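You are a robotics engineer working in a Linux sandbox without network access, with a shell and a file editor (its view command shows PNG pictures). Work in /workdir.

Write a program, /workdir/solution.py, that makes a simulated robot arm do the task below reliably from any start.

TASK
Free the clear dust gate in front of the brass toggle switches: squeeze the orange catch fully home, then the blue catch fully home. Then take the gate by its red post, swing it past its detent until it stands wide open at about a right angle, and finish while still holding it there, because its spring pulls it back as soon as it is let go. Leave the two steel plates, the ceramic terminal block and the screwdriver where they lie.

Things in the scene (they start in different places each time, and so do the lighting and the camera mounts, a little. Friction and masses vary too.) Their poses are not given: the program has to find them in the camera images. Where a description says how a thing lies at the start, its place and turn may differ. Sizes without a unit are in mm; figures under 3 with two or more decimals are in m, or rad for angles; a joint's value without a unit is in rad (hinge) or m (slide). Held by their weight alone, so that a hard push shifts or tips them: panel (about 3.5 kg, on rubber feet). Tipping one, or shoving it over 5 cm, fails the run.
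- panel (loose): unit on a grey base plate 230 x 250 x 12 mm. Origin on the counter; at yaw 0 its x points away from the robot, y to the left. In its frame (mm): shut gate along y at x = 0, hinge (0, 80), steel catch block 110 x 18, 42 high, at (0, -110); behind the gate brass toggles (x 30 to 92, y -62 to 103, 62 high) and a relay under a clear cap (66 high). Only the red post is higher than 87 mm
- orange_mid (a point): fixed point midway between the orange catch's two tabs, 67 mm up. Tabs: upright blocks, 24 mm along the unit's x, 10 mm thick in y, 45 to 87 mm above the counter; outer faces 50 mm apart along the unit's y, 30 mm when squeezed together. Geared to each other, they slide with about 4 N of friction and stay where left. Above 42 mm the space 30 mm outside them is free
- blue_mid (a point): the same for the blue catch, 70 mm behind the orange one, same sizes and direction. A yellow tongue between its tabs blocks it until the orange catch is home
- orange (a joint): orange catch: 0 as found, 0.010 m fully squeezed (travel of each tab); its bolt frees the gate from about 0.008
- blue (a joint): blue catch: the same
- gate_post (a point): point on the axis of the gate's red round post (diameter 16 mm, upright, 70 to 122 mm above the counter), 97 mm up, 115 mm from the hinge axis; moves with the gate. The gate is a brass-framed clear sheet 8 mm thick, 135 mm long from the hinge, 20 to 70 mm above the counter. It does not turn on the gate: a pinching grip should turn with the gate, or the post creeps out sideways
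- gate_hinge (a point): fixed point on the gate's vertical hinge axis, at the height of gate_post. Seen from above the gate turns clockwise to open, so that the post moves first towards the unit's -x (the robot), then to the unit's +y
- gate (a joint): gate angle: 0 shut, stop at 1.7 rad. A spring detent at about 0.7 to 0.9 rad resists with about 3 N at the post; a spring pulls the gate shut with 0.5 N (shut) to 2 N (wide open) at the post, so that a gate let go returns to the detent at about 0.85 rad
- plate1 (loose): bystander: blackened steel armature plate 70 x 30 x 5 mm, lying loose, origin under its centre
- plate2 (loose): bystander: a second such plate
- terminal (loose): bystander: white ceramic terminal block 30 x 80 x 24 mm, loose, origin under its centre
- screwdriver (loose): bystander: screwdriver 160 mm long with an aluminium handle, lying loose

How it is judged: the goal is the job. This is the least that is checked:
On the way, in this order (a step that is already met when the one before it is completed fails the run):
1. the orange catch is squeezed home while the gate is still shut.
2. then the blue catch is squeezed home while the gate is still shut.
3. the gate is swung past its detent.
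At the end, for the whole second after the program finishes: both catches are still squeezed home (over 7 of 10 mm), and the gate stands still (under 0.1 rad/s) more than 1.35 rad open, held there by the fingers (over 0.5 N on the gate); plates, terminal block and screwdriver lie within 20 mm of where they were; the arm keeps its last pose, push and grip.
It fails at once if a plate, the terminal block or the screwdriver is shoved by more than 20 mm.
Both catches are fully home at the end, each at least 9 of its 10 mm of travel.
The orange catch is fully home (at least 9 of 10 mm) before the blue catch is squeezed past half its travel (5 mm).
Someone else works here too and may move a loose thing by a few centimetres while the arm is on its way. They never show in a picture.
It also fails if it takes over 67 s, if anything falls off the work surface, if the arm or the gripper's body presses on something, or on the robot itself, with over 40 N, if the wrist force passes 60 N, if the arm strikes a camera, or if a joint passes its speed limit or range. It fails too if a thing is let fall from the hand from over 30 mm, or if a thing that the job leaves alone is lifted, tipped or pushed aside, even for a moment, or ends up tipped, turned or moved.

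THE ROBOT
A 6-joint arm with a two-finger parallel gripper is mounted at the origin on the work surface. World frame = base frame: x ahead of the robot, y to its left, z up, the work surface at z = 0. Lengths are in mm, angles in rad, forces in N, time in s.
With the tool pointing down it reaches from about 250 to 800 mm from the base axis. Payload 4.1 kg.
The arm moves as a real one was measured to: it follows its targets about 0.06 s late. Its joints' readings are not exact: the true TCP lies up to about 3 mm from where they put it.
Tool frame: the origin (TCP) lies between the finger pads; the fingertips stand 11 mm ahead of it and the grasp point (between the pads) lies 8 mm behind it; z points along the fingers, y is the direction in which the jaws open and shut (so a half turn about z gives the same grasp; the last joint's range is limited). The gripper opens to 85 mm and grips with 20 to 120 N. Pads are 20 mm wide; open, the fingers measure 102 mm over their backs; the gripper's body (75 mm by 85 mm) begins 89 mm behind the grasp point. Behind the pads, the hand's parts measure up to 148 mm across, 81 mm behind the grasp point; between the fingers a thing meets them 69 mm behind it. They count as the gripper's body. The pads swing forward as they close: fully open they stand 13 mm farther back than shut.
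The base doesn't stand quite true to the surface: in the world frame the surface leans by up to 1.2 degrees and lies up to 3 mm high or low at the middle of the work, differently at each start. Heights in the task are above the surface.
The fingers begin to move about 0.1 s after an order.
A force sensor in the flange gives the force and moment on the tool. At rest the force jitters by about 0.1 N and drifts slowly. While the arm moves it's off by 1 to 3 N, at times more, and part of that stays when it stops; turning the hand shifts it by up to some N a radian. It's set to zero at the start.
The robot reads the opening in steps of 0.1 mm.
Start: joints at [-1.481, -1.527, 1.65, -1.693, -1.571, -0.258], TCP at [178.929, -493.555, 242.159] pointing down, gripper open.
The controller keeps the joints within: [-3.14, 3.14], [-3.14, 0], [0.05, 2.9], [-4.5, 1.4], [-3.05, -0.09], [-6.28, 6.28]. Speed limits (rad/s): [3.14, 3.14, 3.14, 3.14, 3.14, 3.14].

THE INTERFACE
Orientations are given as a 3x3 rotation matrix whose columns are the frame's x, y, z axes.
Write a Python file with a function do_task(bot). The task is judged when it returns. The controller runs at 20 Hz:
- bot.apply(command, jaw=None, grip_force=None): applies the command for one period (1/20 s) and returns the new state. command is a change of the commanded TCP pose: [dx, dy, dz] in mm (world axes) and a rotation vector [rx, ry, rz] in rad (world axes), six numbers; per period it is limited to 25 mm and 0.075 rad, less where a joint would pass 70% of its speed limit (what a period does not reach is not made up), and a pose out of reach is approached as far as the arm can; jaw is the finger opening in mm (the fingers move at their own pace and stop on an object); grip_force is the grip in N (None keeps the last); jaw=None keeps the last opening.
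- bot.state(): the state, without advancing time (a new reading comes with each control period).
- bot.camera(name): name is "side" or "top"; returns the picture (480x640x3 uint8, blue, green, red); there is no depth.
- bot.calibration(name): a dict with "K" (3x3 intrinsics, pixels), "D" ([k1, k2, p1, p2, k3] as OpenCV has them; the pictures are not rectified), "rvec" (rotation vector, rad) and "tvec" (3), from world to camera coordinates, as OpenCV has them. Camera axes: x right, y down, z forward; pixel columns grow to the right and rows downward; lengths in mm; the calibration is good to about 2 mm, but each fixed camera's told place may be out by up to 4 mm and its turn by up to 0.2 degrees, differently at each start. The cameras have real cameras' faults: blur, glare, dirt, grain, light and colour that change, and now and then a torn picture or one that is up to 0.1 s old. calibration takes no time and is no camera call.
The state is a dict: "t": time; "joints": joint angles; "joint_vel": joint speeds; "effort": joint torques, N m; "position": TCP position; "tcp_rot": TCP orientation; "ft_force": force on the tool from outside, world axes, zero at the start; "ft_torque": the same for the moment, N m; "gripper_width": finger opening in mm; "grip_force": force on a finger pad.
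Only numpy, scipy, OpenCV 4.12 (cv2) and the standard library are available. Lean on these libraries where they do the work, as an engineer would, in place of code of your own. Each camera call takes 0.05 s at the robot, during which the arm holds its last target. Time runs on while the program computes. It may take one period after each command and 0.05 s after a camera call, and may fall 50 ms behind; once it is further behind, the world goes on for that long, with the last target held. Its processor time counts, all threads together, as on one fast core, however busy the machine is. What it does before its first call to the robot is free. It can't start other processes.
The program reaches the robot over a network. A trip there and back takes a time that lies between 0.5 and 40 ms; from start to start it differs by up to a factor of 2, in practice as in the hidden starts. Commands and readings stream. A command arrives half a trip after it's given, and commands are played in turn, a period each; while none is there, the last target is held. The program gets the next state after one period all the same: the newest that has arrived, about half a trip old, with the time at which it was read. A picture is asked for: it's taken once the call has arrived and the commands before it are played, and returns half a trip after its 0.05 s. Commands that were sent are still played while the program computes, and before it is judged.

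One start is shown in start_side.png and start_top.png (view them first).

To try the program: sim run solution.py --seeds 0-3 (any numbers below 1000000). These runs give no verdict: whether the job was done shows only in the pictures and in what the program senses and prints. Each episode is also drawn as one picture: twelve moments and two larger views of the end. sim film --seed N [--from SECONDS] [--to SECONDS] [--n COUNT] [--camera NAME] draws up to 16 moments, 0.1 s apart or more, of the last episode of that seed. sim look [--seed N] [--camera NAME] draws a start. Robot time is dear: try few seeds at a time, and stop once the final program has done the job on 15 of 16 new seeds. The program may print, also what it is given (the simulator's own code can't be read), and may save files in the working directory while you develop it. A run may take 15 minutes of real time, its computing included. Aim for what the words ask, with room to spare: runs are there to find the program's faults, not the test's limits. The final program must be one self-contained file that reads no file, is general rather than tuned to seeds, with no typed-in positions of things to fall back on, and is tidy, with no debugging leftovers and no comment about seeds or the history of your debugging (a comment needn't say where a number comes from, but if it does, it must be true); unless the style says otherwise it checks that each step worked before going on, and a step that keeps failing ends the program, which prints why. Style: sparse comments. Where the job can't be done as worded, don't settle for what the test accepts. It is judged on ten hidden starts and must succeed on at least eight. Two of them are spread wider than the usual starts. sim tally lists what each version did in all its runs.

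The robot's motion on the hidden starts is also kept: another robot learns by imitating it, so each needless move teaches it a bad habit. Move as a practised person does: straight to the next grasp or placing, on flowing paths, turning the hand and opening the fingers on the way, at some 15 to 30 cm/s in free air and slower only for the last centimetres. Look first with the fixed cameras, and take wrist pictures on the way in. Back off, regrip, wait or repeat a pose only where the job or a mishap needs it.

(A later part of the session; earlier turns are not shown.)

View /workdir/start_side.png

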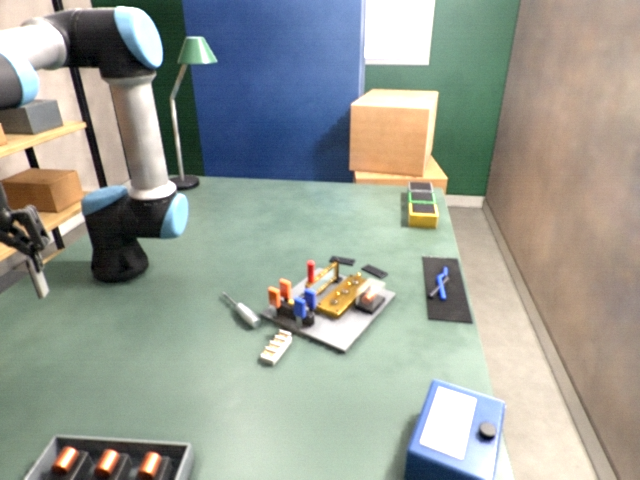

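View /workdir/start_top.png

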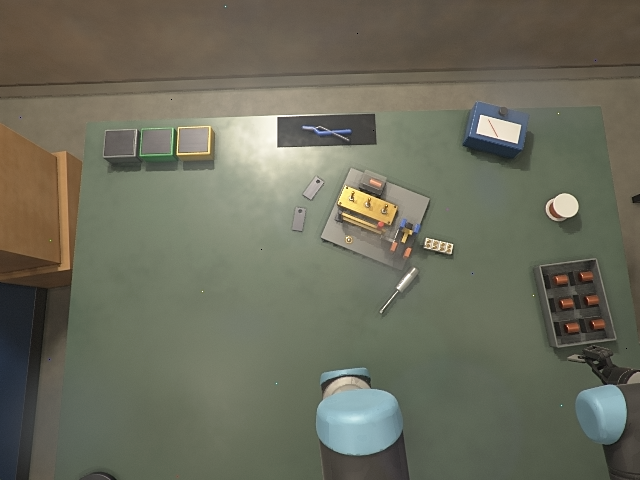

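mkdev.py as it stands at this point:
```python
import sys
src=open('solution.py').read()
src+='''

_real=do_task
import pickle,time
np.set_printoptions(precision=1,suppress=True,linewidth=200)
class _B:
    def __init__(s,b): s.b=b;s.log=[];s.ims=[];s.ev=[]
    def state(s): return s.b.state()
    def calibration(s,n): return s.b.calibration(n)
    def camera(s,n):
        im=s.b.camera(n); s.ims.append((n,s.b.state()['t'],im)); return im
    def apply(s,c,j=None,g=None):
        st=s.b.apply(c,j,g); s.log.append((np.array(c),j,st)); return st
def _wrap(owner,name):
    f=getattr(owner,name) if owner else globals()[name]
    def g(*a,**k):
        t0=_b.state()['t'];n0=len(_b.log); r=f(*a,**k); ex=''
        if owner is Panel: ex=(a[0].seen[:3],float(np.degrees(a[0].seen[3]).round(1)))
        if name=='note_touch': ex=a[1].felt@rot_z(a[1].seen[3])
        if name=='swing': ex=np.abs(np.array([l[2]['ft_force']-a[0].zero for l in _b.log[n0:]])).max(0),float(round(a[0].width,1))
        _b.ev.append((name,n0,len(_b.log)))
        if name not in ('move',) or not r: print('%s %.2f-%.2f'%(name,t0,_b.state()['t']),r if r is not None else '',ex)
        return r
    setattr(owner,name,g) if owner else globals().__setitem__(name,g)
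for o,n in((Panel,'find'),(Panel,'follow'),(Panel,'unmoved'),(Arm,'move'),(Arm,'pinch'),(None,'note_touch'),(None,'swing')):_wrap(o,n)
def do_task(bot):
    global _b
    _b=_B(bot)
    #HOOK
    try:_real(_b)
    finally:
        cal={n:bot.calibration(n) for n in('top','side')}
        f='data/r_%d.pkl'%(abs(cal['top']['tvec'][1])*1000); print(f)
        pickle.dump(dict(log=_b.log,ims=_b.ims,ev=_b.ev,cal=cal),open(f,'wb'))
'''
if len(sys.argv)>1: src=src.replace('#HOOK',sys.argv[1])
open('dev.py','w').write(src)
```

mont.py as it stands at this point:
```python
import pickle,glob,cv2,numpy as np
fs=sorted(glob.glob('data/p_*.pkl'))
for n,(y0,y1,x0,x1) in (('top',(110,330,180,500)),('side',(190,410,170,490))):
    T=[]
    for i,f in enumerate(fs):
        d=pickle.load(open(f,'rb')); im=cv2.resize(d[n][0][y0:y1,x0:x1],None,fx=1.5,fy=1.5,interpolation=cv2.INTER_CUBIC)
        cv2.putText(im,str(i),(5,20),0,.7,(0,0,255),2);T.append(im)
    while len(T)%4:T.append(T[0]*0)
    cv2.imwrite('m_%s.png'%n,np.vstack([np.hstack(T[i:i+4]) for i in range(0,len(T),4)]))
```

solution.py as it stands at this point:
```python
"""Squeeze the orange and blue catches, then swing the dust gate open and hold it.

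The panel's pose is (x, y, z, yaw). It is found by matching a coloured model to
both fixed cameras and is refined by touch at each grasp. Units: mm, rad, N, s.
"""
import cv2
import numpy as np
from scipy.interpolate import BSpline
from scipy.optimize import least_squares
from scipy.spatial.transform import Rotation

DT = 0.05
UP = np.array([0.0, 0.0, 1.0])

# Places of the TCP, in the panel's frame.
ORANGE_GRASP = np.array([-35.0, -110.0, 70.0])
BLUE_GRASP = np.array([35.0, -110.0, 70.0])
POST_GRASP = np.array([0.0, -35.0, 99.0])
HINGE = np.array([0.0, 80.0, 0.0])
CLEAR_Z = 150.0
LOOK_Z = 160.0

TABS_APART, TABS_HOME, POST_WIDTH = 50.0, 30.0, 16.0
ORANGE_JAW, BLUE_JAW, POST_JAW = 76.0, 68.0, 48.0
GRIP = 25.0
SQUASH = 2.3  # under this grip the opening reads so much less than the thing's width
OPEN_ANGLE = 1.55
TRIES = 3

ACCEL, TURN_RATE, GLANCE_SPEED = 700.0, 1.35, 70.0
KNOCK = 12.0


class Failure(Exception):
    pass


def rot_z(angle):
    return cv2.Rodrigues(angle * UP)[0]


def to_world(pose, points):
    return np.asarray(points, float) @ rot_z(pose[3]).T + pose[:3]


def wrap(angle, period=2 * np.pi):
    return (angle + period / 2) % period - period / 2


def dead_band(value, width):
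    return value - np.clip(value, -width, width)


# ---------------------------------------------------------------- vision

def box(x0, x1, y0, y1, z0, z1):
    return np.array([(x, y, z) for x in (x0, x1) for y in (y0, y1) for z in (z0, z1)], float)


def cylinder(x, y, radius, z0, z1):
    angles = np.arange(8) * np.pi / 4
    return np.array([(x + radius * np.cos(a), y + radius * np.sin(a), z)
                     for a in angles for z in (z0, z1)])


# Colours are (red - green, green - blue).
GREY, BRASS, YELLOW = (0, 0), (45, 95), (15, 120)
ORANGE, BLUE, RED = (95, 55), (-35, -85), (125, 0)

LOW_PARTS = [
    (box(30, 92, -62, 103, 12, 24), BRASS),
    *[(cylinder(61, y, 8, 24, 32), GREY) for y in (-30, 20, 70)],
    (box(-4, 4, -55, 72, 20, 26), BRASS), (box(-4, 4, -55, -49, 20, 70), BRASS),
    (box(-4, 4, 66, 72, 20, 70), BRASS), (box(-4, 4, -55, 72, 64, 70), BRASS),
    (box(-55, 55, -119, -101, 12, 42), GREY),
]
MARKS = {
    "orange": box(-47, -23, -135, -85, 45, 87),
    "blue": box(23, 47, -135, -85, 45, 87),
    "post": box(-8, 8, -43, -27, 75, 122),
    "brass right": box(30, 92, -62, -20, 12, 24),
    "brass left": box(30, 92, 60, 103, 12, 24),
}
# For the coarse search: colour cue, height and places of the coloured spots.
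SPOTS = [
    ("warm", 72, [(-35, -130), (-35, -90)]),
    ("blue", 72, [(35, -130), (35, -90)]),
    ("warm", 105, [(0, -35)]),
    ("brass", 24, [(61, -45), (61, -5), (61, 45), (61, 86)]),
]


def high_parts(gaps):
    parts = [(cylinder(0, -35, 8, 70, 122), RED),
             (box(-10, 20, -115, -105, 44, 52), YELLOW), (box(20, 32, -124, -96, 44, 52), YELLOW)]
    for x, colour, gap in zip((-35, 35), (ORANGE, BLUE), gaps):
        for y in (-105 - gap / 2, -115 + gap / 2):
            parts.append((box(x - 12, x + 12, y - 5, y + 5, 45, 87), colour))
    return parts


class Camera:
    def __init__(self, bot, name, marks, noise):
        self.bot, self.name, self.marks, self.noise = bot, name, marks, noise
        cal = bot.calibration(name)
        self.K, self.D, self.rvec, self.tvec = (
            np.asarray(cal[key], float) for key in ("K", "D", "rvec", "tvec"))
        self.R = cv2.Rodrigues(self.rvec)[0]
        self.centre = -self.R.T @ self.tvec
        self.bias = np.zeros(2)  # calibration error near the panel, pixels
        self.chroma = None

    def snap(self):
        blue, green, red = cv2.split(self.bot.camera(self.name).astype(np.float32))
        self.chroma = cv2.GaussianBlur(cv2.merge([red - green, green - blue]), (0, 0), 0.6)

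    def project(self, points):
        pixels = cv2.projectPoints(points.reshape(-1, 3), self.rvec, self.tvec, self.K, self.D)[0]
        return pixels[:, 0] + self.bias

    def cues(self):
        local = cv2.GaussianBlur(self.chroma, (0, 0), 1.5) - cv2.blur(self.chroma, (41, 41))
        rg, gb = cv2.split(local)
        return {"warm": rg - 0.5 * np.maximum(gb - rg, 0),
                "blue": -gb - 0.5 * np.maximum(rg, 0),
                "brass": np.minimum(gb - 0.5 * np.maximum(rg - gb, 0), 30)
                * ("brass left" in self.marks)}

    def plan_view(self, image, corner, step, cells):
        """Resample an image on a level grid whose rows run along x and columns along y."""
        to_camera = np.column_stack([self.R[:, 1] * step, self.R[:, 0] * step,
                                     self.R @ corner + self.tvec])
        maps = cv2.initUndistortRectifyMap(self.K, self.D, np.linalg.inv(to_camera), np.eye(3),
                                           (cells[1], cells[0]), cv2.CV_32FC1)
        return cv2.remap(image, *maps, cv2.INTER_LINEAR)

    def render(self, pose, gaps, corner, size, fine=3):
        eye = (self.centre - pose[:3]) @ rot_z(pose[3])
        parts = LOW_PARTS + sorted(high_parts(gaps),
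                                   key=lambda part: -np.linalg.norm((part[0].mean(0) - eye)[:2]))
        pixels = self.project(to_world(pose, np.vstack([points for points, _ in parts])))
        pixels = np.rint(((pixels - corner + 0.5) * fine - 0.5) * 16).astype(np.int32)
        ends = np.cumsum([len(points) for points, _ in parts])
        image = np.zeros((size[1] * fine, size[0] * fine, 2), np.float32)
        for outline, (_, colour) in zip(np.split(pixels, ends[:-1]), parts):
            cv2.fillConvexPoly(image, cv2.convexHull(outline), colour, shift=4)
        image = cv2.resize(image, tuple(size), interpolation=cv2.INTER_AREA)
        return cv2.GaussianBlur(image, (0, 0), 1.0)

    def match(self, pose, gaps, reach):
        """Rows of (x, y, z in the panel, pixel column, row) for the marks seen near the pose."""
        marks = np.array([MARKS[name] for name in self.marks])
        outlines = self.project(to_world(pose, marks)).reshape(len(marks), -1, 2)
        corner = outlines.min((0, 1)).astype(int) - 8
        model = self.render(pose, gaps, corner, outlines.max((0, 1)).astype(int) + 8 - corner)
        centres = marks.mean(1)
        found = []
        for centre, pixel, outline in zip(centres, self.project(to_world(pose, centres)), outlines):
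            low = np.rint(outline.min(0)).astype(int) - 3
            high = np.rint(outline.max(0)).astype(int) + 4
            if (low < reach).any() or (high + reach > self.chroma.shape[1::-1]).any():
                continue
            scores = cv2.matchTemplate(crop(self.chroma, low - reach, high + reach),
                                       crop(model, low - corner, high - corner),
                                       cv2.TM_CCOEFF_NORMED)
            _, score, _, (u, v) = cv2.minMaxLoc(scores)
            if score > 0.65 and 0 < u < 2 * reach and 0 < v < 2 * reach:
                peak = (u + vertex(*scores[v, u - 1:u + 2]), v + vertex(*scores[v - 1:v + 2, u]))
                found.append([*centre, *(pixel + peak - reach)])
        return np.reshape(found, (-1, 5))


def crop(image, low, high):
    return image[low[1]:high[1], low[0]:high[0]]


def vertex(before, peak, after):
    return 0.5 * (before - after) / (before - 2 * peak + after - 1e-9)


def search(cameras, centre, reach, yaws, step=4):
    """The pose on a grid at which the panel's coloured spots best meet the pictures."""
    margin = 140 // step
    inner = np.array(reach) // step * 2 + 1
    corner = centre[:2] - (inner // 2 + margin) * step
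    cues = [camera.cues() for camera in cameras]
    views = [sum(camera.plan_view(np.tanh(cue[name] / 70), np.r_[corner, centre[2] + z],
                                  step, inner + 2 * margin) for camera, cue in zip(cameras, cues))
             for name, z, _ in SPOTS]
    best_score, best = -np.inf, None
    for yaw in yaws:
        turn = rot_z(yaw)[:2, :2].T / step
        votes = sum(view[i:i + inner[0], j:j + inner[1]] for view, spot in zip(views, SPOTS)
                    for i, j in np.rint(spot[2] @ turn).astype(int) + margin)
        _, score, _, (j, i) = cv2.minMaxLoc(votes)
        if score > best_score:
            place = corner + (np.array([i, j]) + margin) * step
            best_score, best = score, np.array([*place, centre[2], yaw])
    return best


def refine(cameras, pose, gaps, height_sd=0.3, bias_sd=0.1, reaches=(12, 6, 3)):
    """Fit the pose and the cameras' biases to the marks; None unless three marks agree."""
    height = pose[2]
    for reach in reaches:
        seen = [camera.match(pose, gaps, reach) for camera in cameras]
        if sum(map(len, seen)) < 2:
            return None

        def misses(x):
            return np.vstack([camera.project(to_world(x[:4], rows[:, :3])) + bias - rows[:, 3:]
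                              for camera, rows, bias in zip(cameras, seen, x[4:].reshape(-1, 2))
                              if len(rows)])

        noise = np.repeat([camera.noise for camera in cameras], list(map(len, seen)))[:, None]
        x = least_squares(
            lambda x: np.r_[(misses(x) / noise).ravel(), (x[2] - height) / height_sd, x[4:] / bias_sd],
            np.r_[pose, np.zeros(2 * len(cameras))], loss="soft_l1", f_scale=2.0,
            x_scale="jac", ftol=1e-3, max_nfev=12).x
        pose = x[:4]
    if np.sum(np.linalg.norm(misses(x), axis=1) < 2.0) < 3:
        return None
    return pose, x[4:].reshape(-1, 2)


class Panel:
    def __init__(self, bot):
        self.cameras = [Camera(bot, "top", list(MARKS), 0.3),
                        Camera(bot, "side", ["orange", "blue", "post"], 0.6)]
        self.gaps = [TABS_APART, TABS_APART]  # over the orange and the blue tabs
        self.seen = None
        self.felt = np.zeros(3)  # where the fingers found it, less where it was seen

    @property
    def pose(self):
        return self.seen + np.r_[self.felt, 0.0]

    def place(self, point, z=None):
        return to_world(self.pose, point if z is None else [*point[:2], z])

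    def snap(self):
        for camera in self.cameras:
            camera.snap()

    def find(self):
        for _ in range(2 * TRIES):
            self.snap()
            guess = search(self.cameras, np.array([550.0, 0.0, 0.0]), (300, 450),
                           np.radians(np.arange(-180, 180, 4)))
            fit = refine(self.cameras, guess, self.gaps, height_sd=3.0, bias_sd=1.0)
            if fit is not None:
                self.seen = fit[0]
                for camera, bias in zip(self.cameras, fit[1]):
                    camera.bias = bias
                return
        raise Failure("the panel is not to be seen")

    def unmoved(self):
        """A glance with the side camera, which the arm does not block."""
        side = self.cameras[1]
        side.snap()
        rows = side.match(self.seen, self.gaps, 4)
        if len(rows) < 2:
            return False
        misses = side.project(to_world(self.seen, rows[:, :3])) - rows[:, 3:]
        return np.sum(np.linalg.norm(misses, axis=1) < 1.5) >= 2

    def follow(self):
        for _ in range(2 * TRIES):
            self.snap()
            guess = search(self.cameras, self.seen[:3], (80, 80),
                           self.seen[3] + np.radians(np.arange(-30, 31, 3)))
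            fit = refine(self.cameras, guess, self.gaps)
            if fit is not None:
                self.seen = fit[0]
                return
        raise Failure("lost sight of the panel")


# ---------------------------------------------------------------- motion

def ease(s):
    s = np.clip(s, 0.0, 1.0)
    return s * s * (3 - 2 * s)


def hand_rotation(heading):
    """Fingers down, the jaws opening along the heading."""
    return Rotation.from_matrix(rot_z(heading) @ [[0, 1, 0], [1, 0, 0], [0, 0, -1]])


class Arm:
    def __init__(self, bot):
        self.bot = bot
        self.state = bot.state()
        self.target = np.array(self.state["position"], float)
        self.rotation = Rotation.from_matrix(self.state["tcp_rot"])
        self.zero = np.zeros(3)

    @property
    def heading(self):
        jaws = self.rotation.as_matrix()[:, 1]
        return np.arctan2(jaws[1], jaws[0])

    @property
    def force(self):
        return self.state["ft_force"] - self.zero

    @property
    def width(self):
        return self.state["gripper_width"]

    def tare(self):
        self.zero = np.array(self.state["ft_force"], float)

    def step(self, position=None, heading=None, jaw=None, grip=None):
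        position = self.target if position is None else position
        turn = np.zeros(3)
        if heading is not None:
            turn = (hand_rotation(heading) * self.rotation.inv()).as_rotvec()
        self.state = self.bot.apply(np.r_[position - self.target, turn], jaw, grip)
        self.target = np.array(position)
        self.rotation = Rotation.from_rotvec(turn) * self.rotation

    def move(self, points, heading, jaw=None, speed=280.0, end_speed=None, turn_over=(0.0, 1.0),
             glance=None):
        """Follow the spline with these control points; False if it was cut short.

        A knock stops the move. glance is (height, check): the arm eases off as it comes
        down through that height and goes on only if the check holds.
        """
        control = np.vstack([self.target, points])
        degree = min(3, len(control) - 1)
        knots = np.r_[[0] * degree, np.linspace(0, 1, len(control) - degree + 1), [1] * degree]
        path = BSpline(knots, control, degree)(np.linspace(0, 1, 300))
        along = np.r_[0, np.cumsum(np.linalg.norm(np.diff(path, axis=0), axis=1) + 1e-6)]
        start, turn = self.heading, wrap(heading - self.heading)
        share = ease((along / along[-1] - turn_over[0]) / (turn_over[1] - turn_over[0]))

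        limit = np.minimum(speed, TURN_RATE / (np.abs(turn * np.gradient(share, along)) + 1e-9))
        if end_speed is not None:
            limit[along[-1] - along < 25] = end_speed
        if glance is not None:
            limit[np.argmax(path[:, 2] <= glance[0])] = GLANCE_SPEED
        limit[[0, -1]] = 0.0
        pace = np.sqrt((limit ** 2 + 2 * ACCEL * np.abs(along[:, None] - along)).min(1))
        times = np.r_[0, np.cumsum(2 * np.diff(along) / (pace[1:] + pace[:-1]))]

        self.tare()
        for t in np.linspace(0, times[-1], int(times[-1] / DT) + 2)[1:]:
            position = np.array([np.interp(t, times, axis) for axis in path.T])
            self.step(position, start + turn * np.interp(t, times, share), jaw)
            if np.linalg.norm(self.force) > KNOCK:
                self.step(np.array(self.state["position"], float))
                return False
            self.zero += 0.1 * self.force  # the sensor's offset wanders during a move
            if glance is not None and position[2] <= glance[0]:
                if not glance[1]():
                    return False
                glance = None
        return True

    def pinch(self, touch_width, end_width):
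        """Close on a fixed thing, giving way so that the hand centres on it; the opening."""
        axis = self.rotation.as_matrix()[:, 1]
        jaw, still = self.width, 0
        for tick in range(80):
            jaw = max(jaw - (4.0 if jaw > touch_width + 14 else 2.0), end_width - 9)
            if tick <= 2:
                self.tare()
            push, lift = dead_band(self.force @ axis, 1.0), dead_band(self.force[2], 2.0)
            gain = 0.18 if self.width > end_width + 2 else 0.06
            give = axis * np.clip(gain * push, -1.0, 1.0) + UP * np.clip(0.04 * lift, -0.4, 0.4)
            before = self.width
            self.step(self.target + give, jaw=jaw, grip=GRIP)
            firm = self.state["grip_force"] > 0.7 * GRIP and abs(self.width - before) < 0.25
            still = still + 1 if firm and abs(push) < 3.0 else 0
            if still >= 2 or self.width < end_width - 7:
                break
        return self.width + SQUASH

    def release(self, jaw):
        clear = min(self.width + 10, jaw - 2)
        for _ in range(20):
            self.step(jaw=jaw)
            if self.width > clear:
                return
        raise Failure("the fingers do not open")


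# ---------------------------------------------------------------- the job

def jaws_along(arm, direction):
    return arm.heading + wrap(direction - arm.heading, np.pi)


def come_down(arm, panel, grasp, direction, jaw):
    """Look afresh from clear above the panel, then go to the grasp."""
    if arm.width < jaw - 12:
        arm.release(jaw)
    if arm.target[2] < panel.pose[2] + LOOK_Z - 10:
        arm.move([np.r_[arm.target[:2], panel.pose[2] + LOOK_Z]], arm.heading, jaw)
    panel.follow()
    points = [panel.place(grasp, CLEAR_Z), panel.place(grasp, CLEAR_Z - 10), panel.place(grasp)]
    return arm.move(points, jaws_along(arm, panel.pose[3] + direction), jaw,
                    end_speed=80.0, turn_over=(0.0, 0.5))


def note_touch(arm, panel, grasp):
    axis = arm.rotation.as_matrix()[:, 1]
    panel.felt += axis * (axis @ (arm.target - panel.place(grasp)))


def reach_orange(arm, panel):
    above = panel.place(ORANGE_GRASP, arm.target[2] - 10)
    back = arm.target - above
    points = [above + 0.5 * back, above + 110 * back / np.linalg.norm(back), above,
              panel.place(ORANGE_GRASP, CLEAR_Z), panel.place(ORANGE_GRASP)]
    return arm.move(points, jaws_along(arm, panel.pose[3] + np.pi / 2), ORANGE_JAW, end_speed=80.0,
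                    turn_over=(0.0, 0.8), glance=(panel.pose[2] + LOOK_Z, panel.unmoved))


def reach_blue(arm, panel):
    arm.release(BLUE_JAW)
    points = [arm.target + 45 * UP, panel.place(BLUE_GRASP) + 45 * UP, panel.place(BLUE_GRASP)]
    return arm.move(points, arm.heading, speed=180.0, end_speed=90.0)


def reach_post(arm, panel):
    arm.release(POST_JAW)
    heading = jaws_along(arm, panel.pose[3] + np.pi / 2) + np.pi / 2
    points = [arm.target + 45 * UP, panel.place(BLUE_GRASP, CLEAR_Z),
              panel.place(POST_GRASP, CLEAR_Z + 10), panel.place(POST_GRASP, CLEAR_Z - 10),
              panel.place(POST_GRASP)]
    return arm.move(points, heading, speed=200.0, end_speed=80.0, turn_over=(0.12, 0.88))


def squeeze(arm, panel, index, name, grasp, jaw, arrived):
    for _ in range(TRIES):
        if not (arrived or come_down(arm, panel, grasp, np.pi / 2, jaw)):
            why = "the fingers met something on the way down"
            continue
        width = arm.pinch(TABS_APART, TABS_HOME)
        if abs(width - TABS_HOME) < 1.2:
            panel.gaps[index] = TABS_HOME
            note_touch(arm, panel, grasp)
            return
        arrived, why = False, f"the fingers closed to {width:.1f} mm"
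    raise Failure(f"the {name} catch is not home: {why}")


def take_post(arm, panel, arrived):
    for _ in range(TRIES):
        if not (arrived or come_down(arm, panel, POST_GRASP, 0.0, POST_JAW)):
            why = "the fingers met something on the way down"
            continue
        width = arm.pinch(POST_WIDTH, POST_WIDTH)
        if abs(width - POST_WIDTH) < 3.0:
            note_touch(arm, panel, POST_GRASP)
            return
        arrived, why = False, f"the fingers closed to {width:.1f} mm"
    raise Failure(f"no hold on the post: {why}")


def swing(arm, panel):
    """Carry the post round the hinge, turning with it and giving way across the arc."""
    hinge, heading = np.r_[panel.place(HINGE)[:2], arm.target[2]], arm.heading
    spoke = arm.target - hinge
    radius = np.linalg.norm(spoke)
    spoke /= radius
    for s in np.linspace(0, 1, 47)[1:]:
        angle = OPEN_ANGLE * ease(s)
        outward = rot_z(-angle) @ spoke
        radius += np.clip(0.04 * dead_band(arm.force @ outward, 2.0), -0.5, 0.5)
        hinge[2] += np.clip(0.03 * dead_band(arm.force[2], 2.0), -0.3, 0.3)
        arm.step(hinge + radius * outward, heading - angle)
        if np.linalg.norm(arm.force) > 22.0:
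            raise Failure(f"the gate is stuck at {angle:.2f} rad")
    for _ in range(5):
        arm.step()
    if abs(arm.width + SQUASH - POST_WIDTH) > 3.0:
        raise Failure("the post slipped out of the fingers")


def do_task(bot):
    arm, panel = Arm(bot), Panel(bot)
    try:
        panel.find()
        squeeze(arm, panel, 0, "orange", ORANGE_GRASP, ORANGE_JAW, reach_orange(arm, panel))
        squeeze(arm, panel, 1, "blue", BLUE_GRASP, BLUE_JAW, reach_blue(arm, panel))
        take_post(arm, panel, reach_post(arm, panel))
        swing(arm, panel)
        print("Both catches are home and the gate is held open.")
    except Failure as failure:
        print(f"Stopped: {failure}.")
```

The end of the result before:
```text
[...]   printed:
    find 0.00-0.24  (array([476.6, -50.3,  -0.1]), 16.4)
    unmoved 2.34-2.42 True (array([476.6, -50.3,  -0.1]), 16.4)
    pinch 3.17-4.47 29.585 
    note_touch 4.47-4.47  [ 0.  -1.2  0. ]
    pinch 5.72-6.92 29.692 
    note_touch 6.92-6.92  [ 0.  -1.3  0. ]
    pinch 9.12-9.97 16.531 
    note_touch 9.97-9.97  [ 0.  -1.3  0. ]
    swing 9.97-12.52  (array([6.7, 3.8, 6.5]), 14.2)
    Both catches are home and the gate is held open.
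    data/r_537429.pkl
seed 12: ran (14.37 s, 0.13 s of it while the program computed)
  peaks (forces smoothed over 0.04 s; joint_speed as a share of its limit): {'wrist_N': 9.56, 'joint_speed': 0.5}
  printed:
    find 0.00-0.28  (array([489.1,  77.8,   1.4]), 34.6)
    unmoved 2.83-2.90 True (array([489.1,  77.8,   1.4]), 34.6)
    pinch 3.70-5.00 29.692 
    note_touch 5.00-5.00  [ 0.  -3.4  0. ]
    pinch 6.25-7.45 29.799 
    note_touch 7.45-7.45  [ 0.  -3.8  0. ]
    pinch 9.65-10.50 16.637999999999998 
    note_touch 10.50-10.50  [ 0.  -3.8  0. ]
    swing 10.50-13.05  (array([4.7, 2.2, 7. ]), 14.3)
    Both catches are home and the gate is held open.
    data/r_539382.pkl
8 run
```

```bash
cd /workdir; cat > diff.py <<'E'
import pickle,glob,cv2,numpy as np,os,sys
T=[]
for f in sorted(glob.glob('data/r_*.pkl'),key=os.path.getmtime)[-int(sys.argv[1]):]:
    d=pickle.load(open(f,'rb'));S=[i[2] for i in d['ims'] if i[0]=='side']
    a,b=[cv2.cvtColor(x,cv2.COLOR_BGR2GRAY)[190:400,190:460] for x in(S[0],S[-1])]
    im=cv2.resize(np.dstack([a,a,b]),None,fx=1.7,fy=1.7);cv2.putText(im,f[5:],(5,20),0,.6,(0,0,255),2);T.append(im)
while len(T)%4:T.append(T[0]*0)
cv2.imwrite('z.png',np.vstack([np.hstack(T[i:i+4]) for i in range(0,len(T),4)]))
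E
python3 diff.py 13
```

View /workdir/z.png

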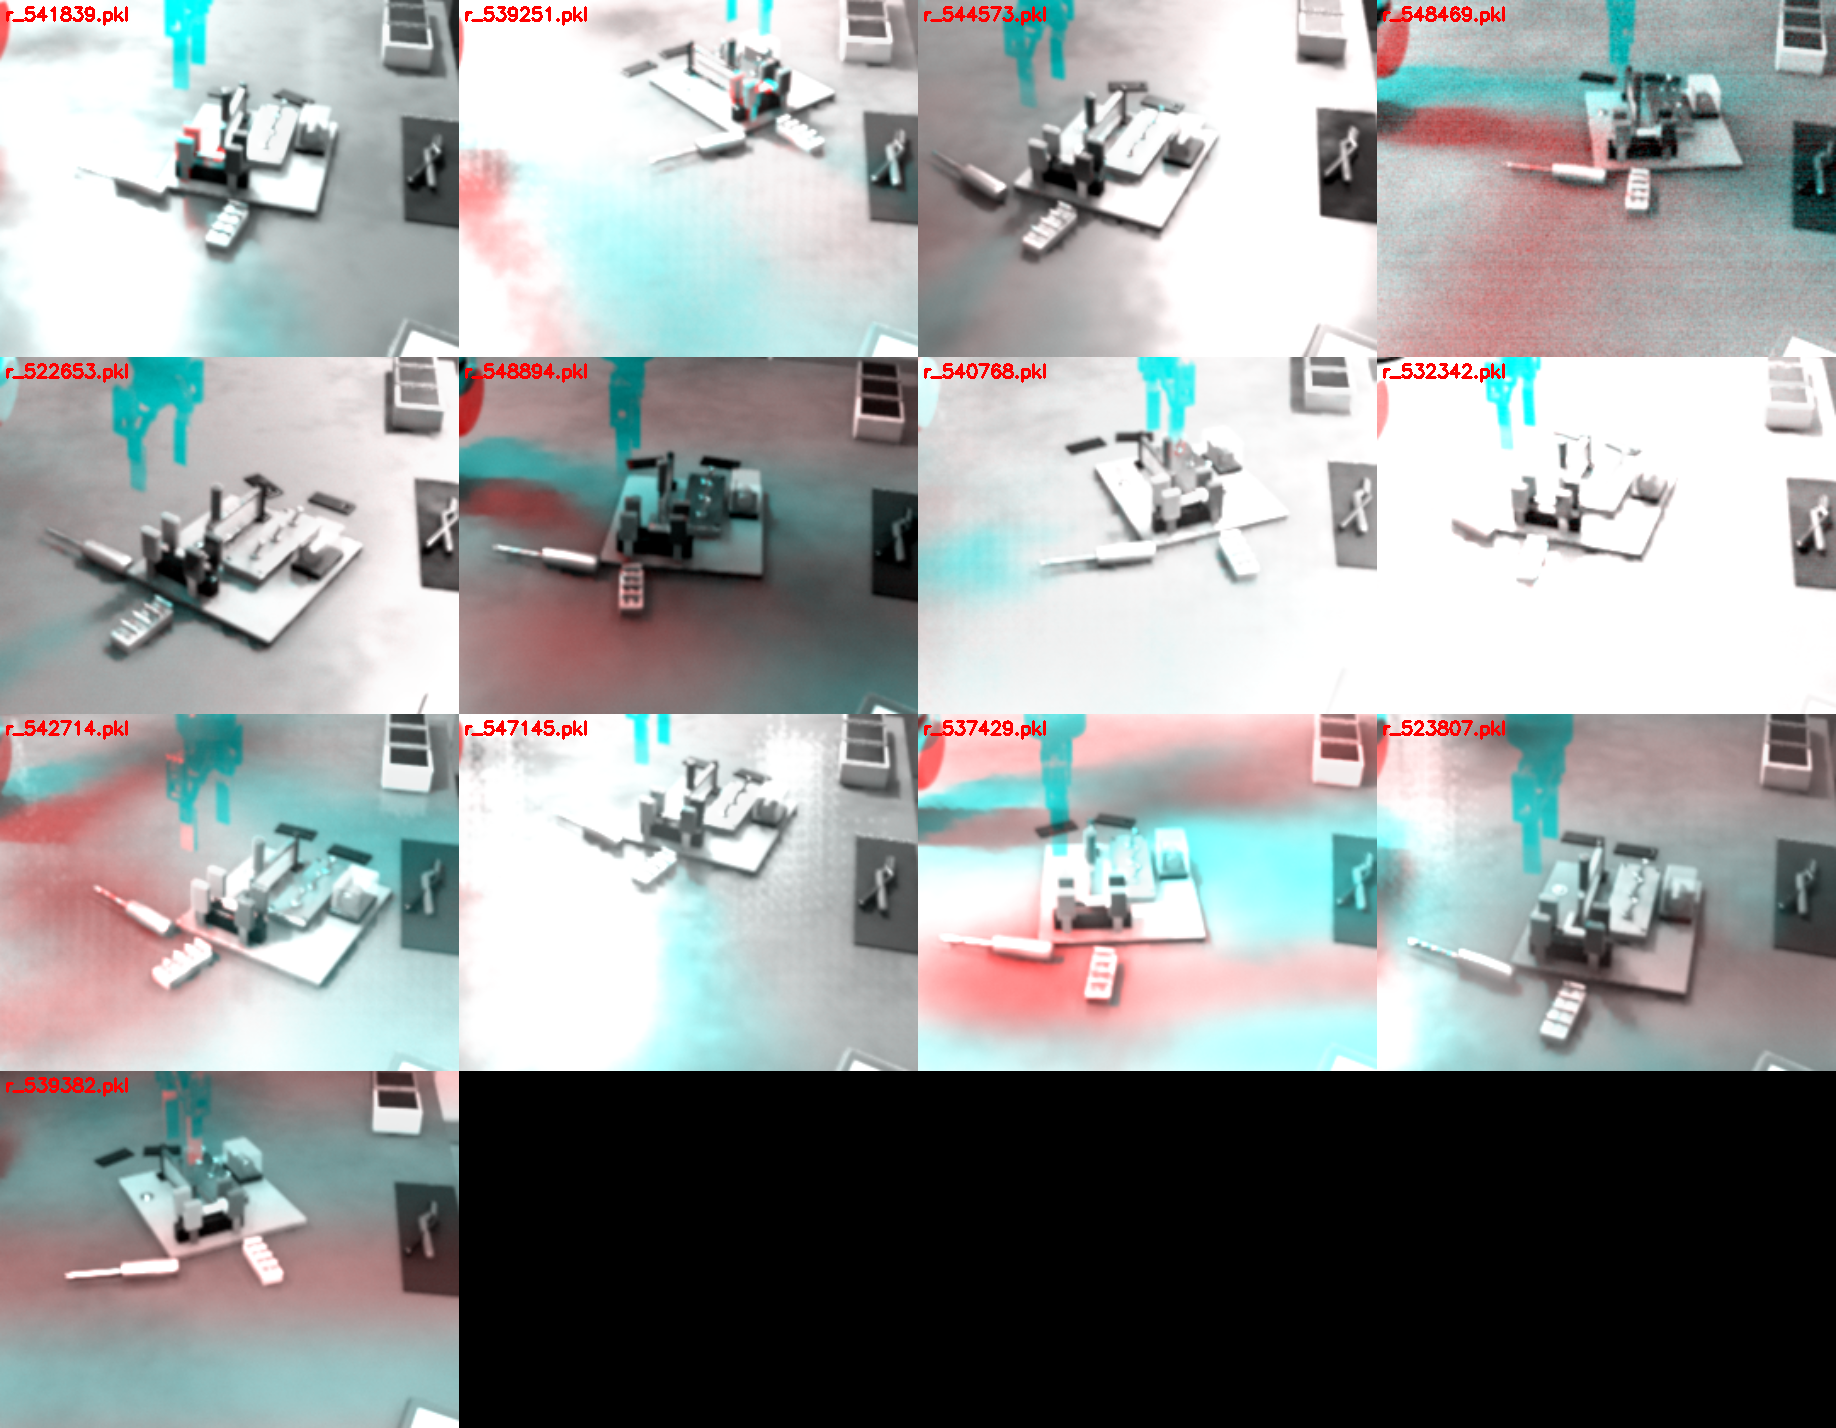

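```bash
cd /workdir; sed -i "s/        cal={n:bot/        _b.camera('top');_b.camera('side')\n        cal={n:bot/" mkdev.py
HOOK='f0=Panel.find
    def f1(s):
        f0(s); a=s.seen[0]*7.3; s.seen=s.seen+[30*np.cos(a),30*np.sin(a),0,.12*np.sign(np.sin(3*a))]
    Panel.find=f1'
python3 mkdev.py "$HOOK"; sim run dev.py --seeds 14-15 | grep -v drawn;  sim run dev.py --seeds 1 | grep -v drawn
```

```text
seed 14: ran (15.17 s, 0.3 s of it while the program computed)
  peaks (forces smoothed over 0.04 s; joint_speed as a share of its limit): {'wrist_N': 10.37, 'joint_speed': 0.47}
  printed:
    find 0.00-0.33  (array([534.5,  69.8,  -0.6]), 28.6)
    unmoved 3.02-3.10 False (array([564.4,  71.8,  -0.6]), 35.5)
    move 0.33-3.10 False 
    follow 3.10-3.37  (array([534.7,  70.3,  -0.5]), 28.6)
    pinch 4.37-5.67 29.799 
    note_touch 5.67-5.67  [-0.  -4.1  0. ]
    pinch 6.92-8.12 29.906 
    note_touch 8.12-8.12  [-0.  -4.6  0. ]
    pinch 10.32-11.17 16.745 
    note_touch 11.17-11.17  [-0.  -4.6  0. ]
    swing 11.17-13.72  (array([4.2, 2.6, 5.7]), 14.4)
    Both catches are home and the gate is held open.
    data/r_521680.pkl
seed 15: ran (15.31 s, 0.3 s of it while the program computed)
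  peaks (forces smoothed over 0.04 s; joint_speed as a share of its limit): {'wrist_N': 9.02, 'joint_speed': 0.52}
  printed:
    find 0.00-0.33  (array([585.9, 154.6,  -0.9]), 14.6)
    unmoved 3.17-3.26 False (array([581.4, 125. ,  -0.9]), 21.5)
    move 0.33-3.26 False 
    follow 3.26-3.54  (array([586. , 154.9,  -1. ]), 14.6)
    pinch 4.49-5.79 29.692 
    note_touch 5.79-5.79  [ 0.  -2.7  0. ]
    pinch 7.04-8.24 29.799 
    note_touch 8.24-8.24  [ 0.  -2.7  0. ]
    pinch 10.44-11.29 16.637999999999998 
    note_touch 11.29-11.29  [ 0.  -2.7  0. ]
    swing 11.29-13.84  (array([6.1, 5.4, 4.8]), 14.3)
    Both catches are home and the gate is held open.
    data/r_527402.pkl
2 run
seed 1: ran (15.44 s, 0.23 s of it while the program computed)
  peaks (forces smoothed over 0.04 s; joint_speed as a share of its limit): {'wrist_N': 10.44, 'joint_speed': 0.41}
  printed:
    find 0.00-0.26  (array([586.8, 232.6,  -3.7]), 47.0)
    unmoved 3.51-3.58 False (array([581.8, 203. ,  -3.7]), 53.9)
    move 0.26-3.58 False 
    follow 3.58-3.80  (array([586.7, 234. ,  -3.7]), 47.3)
    pinch 4.75-6.05 29.799 
    note_touch 6.05-6.05  [-0.  -6.9  0. ]
    pinch 7.25-8.45 29.799 
    note_touch 8.45-8.45  [-0.  -7.8  0. ]
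    pinch 10.60-11.45 16.745 
    note_touch 11.45-11.45  [-4.4 -7.8  0. ]
    swing 11.45-14.00  (array([3. , 5. , 5.8]), 14.4)
    Both catches are home and the gate is held open.
    data/r_539251.pkl
1 run
```

```bash
cd /workdir; cat > endchk.py <<'E'
from solution import *
import pickle,glob,os,sys
class B:
    def __init__(s,d):s.d=d;s.i=0
    def calibration(s,n):return s.d['cal'][n]
    def camera(s,n):return [i[2] for i in s.d['ims'] if i[0]==n][s.i]
T=[]
for f in sorted(glob.glob('data/r_*.pkl'),key=os.path.getmtime)[-int(sys.argv[1]):]:
    b=B(pickle.load(open(f,'rb')));p=Panel(b);p.find();row=[]
    for c in p.cameras:
        b.i=0;a=b.camera(c.name);b.i=-1;e=b.camera(c.name)
        o=np.rint(c.project(to_world(p.seen,[-10,-10,40]))[0]).astype(int)-[90,70]
        cr=lambda x:cv2.resize(x[o[1]:o[1]+140,o[0]:o[0]+180],None,fx=3.5,fy=3.5,interpolation=cv2.INTER_CUBIC)
        if c.name=='top':
            g=lambda x:cv2.cvtColor(cr(x),6);row.append(np.dstack([g(a),g(a),g(e)]))
        im=cr(e)
        for ang,col in((1.35,(0,0,255)),(1.55,(0,255,0)),(1.7,(255,0,0))):
            q=c.project(to_world(p.seen,[[-115*np.sin(ang),80-115*np.cos(ang),76]]))[0]
            cv2.circle(im,tuple(((q-o+.5)*3.5).astype(int)),3,col,-1)
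        row.append(im)
    T.append(np.hstack(row))
cv2.imwrite('z.png',np.vstack(T))
E
python3 endchk.py 3
```

View /workdir/z.png

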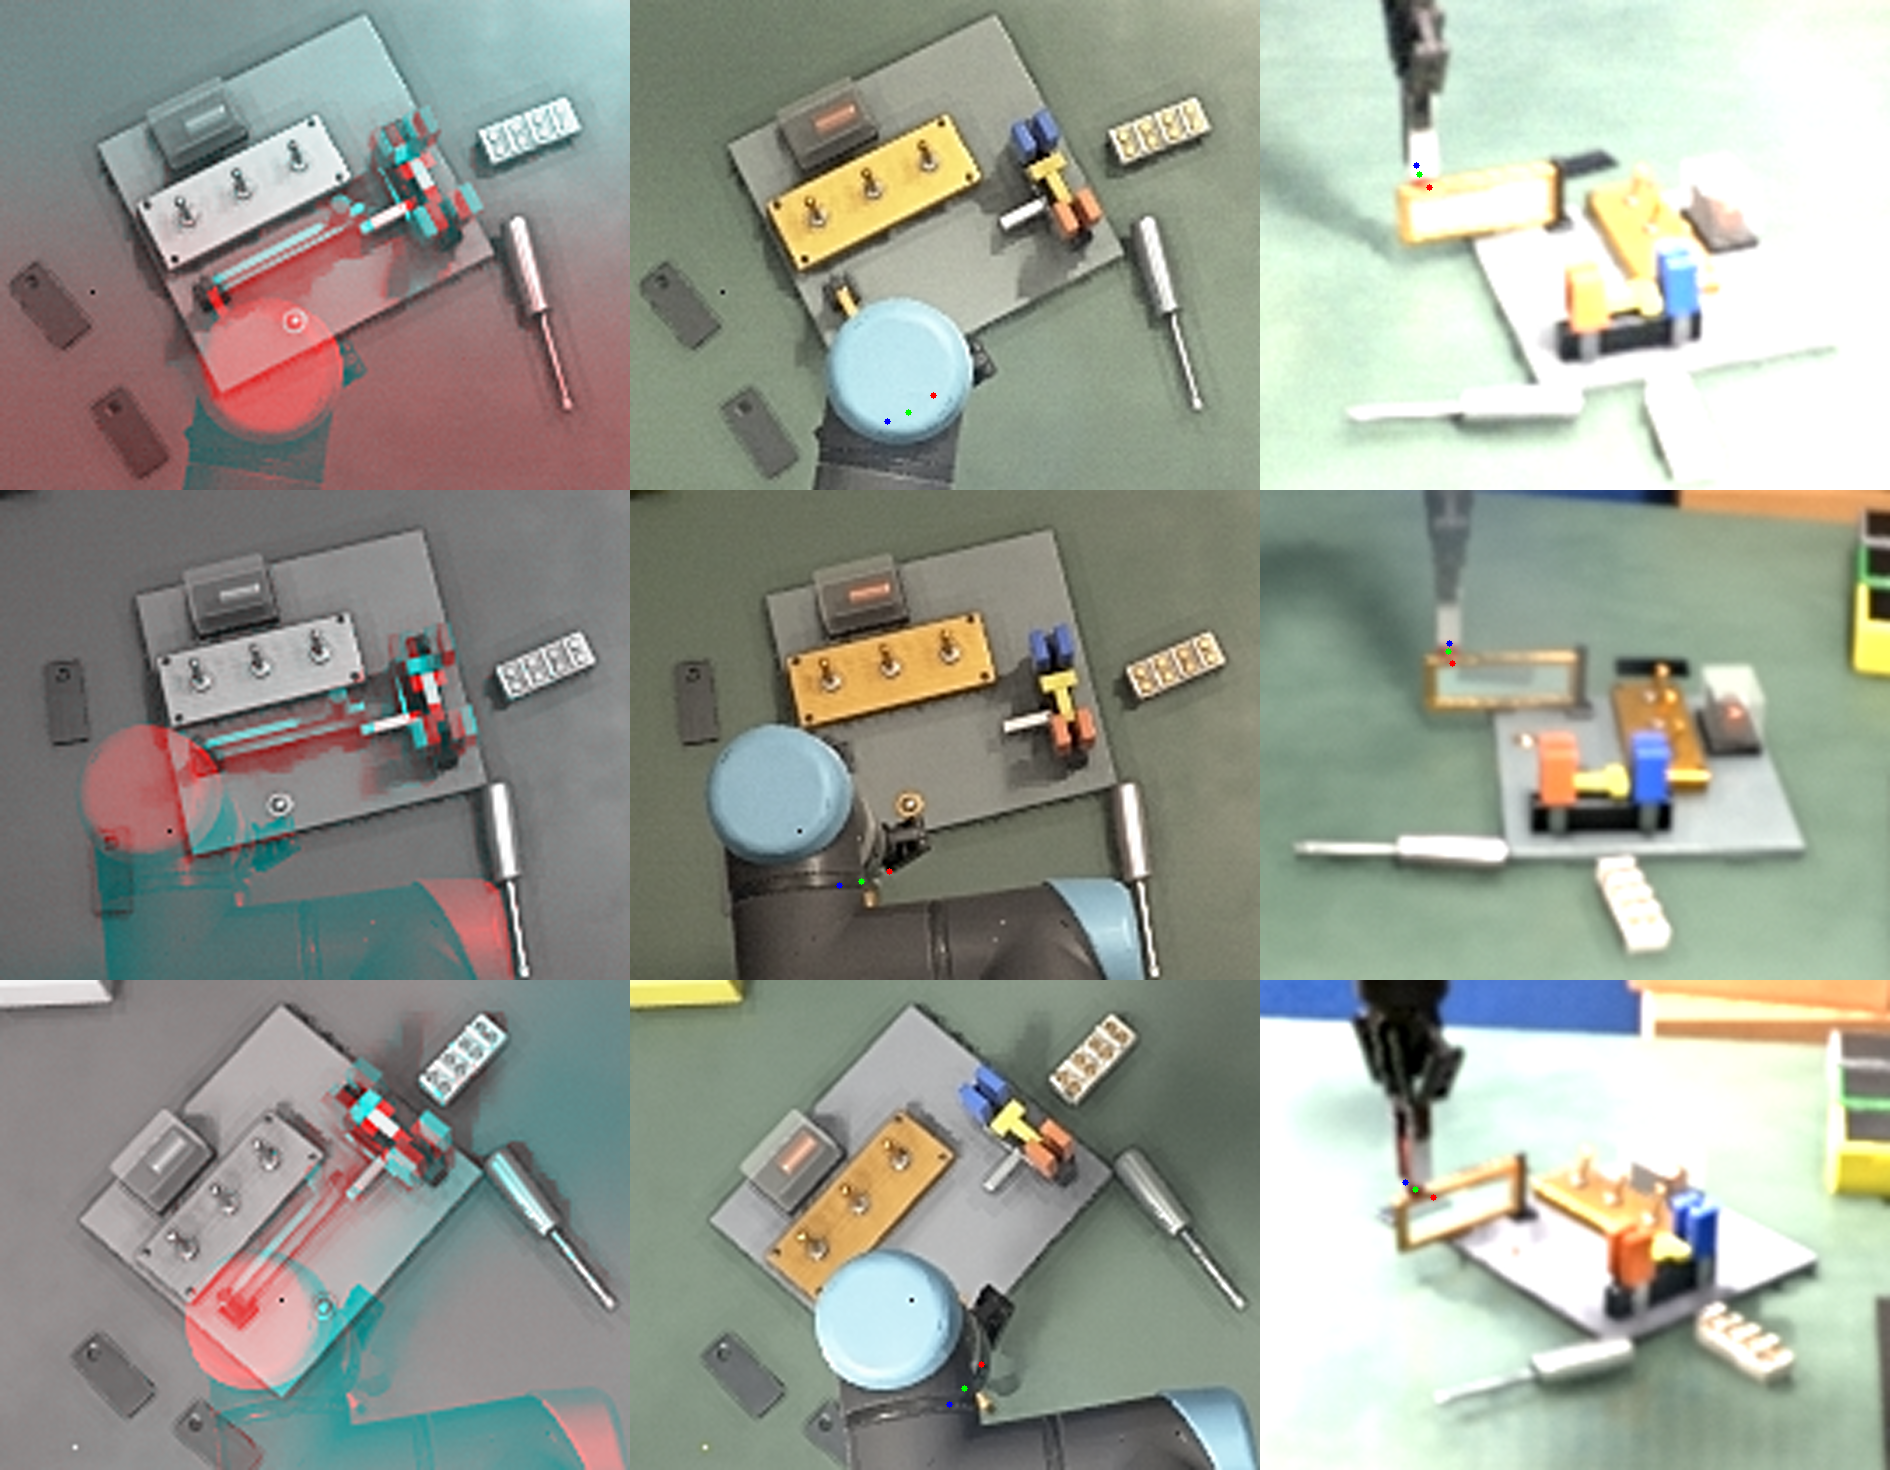

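```bash
cd /workdir; python3 - <<'E'
s=open('solution.py').read()
def rep(a,b):
    global s
    assert s.count(a)==1,a
    s=s.replace(a,b)
def between(a,b,new):
    global s
    i=s.index(a);j=s.index(b,i);s=s[:i]+new+s[j:]
between("def refine(","class Panel",'''def refine(cameras, pose, gaps, height_sd, bias_sd):
    """Fit to the marks; returns how many of them agree, the pose and the cameras' biases."""
    height = pose[2]

    def misses(x):
        return np.vstack([camera.project(to_world(x[:4], rows[:, :3])) + bias - rows[:, 3:]
                          for camera, rows, bias in zip(cameras, seen, x[4:].reshape(-1, 2))
                          if len(rows)])

    def residuals(x):
        return np.r_[(misses(x) / noise).ravel(), (x[2] - height) / height_sd, x[4:] / bias_sd]

    for reach in (12, 6, 4):
        seen = [camera.match(pose, gaps, reach) for camera in cameras]
        counts = [len(rows) for rows in seen]
        if sum(counts) < 2:
            return 0, None, None
        noise = np.repeat([camera.noise for camera in cameras], counts)[:, None]
        x = least_squares(residuals, np.r_[pose, np.zeros(2 * len(cameras))], loss="soft_l1",
                          f_scale=2.0, x_scale="jac", ftol=1e-3, max_nfev=12).x
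        pose = x[:4]
    return np.sum(np.linalg.norm(misses(x), axis=1) < 2.0), pose, x[4:].reshape(-1, 2)


''')
between("    def snap(self):\n        for camera","    def unmoved",'''    def locate(self, centre, reach, yaws, enough, height_sd, bias_sd):
        """The best fit of a few looks; a look at which enough marks agree is taken at once."""
        fits = []
        for look in range(2 * TRIES):
            for camera in self.cameras:
                camera.snap()
            guess = search(self.cameras, centre, reach, yaws)
            fits.append(refine(self.cameras, guess, self.gaps, height_sd, bias_sd))
            agreeing, pose, biases = max(fits, key=lambda fit: fit[0])
            if agreeing >= (enough if look < 2 else 3):
                return pose, biases
        raise Failure("the panel cannot be made out in the pictures")

    def find(self):
        self.seen, biases = self.locate(WORKSPACE_CENTRE, WORKSPACE_REACH,
                                        np.radians(np.arange(-180, 180, 4)), 6, 3.0, 1.0)
        for camera, bias in zip(self.cameras, biases):
            camera.bias = bias

    def follow(self):
        """Find the panel again near its last place, keeping its height and the biases."""
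        yaws = self.seen[3] + np.radians(np.arange(-30, 31, 3))
        self.seen, _ = self.locate(self.seen[:3], (80, 80), yaws, 4, 0.3, 0.1)

''')
between("    def follow(self):\n        for _","\n\n# -----","")
s=s.replace('>= 2\n\n\n\n','>= 2\n\n\n')
rep("# Places of the TCP, in the panel's frame.","# The part of the work surface that is searched.\nWORKSPACE_CENTRE, WORKSPACE_REACH = np.array([550.0, 0.0, 0.0]), (300, 450)\n\n# In the panel's frame.")
rep("76.0, 68.0, 48.0","80.0, 68.0, 48.0")
rep('''        return {"warm": rg''','''        brass = np.minimum(gb - 0.5 * np.maximum(rg - gb, 0), 30)
        return {"warm": rg''')
rep('''np.minimum(gb - 0.5 * np.maximum(rg - gb, 0), 30)
                * ("brass left" in self.marks)}''','''brass if "brass left" in self.marks else np.zeros_like(brass)}''')
rep("""        self.cameras = [Camera(bot, "top\"""","""        # From the side the brass often burns out to white, so it is not used there.
        self.cameras = [Camera(bot, "top\"""")
open('solution.py','w').write(s)
E
cat > t4.py <<'E'
from solution import *
import pickle,glob
rng=np.random.default_rng(0)
class B:
    def __init__(s,d,f):s.d=d;s.n=0;s.f=f
    def calibration(s,n):return s.d['cal_'+n]
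    def camera(s,n):s.n+=1;return s.f(n,s.d[n][(s.n//2)%2].copy(),s.n)
def tear(n,im,k):
    if k<=2: im[235:]=np.roll(im[235:],14,1)
    return im
C=dict(clean=lambda n,im,k:im,notop=lambda n,im,k:im*0+255 if n=='top' else im,noside=lambda n,im,k:im*0+255 if n=='side' else im,tear=tear,
 noisy=lambda n,im,k:np.clip(im*.5+rng.normal(0,10,im.shape),0,255).astype('u1'),bright=lambda n,im,k:np.clip(im*1.3+30,0,255).astype('u1'),
 warm=lambda n,im,k:np.clip(im*[.7,1,1.2],0,255).astype('u1'),cold=lambda n,im,k:np.clip(im*[1.25,1,.75],0,255).astype('u1'))
G=[ORANGE_GRASP,BLUE_GRASP,POST_GRASP];D=[pickle.load(open(f,'rb')) for f in sorted(glob.glob('data/p_*.pkl'))];ref={}
for name,f in C.items():
    o=[]
    for i,d in enumerate(D):
        b=B(d,f);p=Panel(b)
        try:p.find()
        except Failure:o.append('FAIL');continue
        ref.setdefault(i,p.seen);o.append('%.0f%s'%(np.linalg.norm(to_world(p.seen,G)-to_world(ref[i],G),axis=1).max(),'*'*(b.n>2)))
    print(name,*o)
E
OMP_NUM_THREADS=1 python3 t4.py; sed -n '/^class Panel/,/^def ease/p' solution.py
```

```text
clean 0 0 0 0 0 0 0 0 0 0 0 0 0 0 0 0 0 0
notop 14* 4* 3* 7* 2* 8* 9* 7* 3* 4* 11* 2* 8* 4* FAIL 6* 6* 6*
noside 3* 3* 2* 3* 1* 2* 3* 6* 2* 2* 6* 1* 5* 4* 2* 2* 2* 2*
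tear 1* 0* 0* 0* 0* 0* 0* 0* 0* 0* 0* 2* 1* 0* 1* 0* 1* 0*
noisy 0 1 0 1 1 0 1 2 0 1 0 2* 1 1 1 1 1 1
bright 2 1 2 1 2 2 1 2 1 2 3 1* 2 1 2* 1 1 1
warm 2 1 1 1 1 1 0 1 1 1 1 1* 1 0 1 1 1 1
cold 1 1 1 1 1 2 1 1 1 1 2 2* 1 1 2 2 2 1
class Panel:
    def __init__(self, bot):
        # From the side the brass often burns out to white, so it is not used there.
        self.cameras = [Camera(bot, "top", list(MARKS), 0.3),
                        Camera(bot, "side", ["orange", "blue", "post"], 0.6)]
        self.gaps = [TABS_APART, TABS_APART]  # over the orange and the blue tabs
        self.seen = None
        self.felt = np.zeros(3)  # where the fingers found it, less where it was seen

    @property
    def pose(self):
        return self.seen + np.r_[self.felt, 0.0]

    def place(self, point, z=None):
        return to_world(self.pose, point if z is None else [*point[:2], z])

    def locate(self, centre, reach, yaws, enough, height_sd, bias_sd):
        """The best fit of a few looks; a look at which enough marks agree is taken at once."""
        fits = []
        for look in range(2 * TRIES):
            for camera in self.cameras:
                camera.snap()
            guess = search(self.cameras, centre, reach, yaws)
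            fits.append(refine(self.cameras, guess, self.gaps, height_sd, bias_sd))
            agreeing, pose, biases = max(fits, key=lambda fit: fit[0])
            if agreeing >= (enough if look < 2 else 3):
                return pose, biases
        raise Failure("the panel cannot be made out in the pictures")

    def find(self):
        self.seen, biases = self.locate(WORKSPACE_CENTRE, WORKSPACE_REACH,
                                        np.radians(np.arange(-180, 180, 4)), 6, 3.0, 1.0)
        for camera, bias in zip(self.cameras, biases):
            camera.bias = bias

    def follow(self):
        """Find the panel again near its last place, keeping its height and the biases."""
        yaws = self.seen[3] + np.radians(np.arange(-30, 31, 3))
        self.seen, _ = self.locate(self.seen[:3], (80, 80), yaws, 4, 0.3, 0.1)

    def unmoved(self):
        """A glance with the side camera, which the arm does not block."""
        side = self.cameras[1]
        side.snap()
        rows = side.match(self.seen, self.gaps, 4)
        if len(rows) < 2:
            return False
        misses = side.project(to_world(self.seen, rows[:, :3])) - rows[:, 3:]
        return np.sum(np.linalg.norm(misses, axis=1) < 1.5) >= 2


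# ---------------------------------------------------------------- motion

def ease(s):
```

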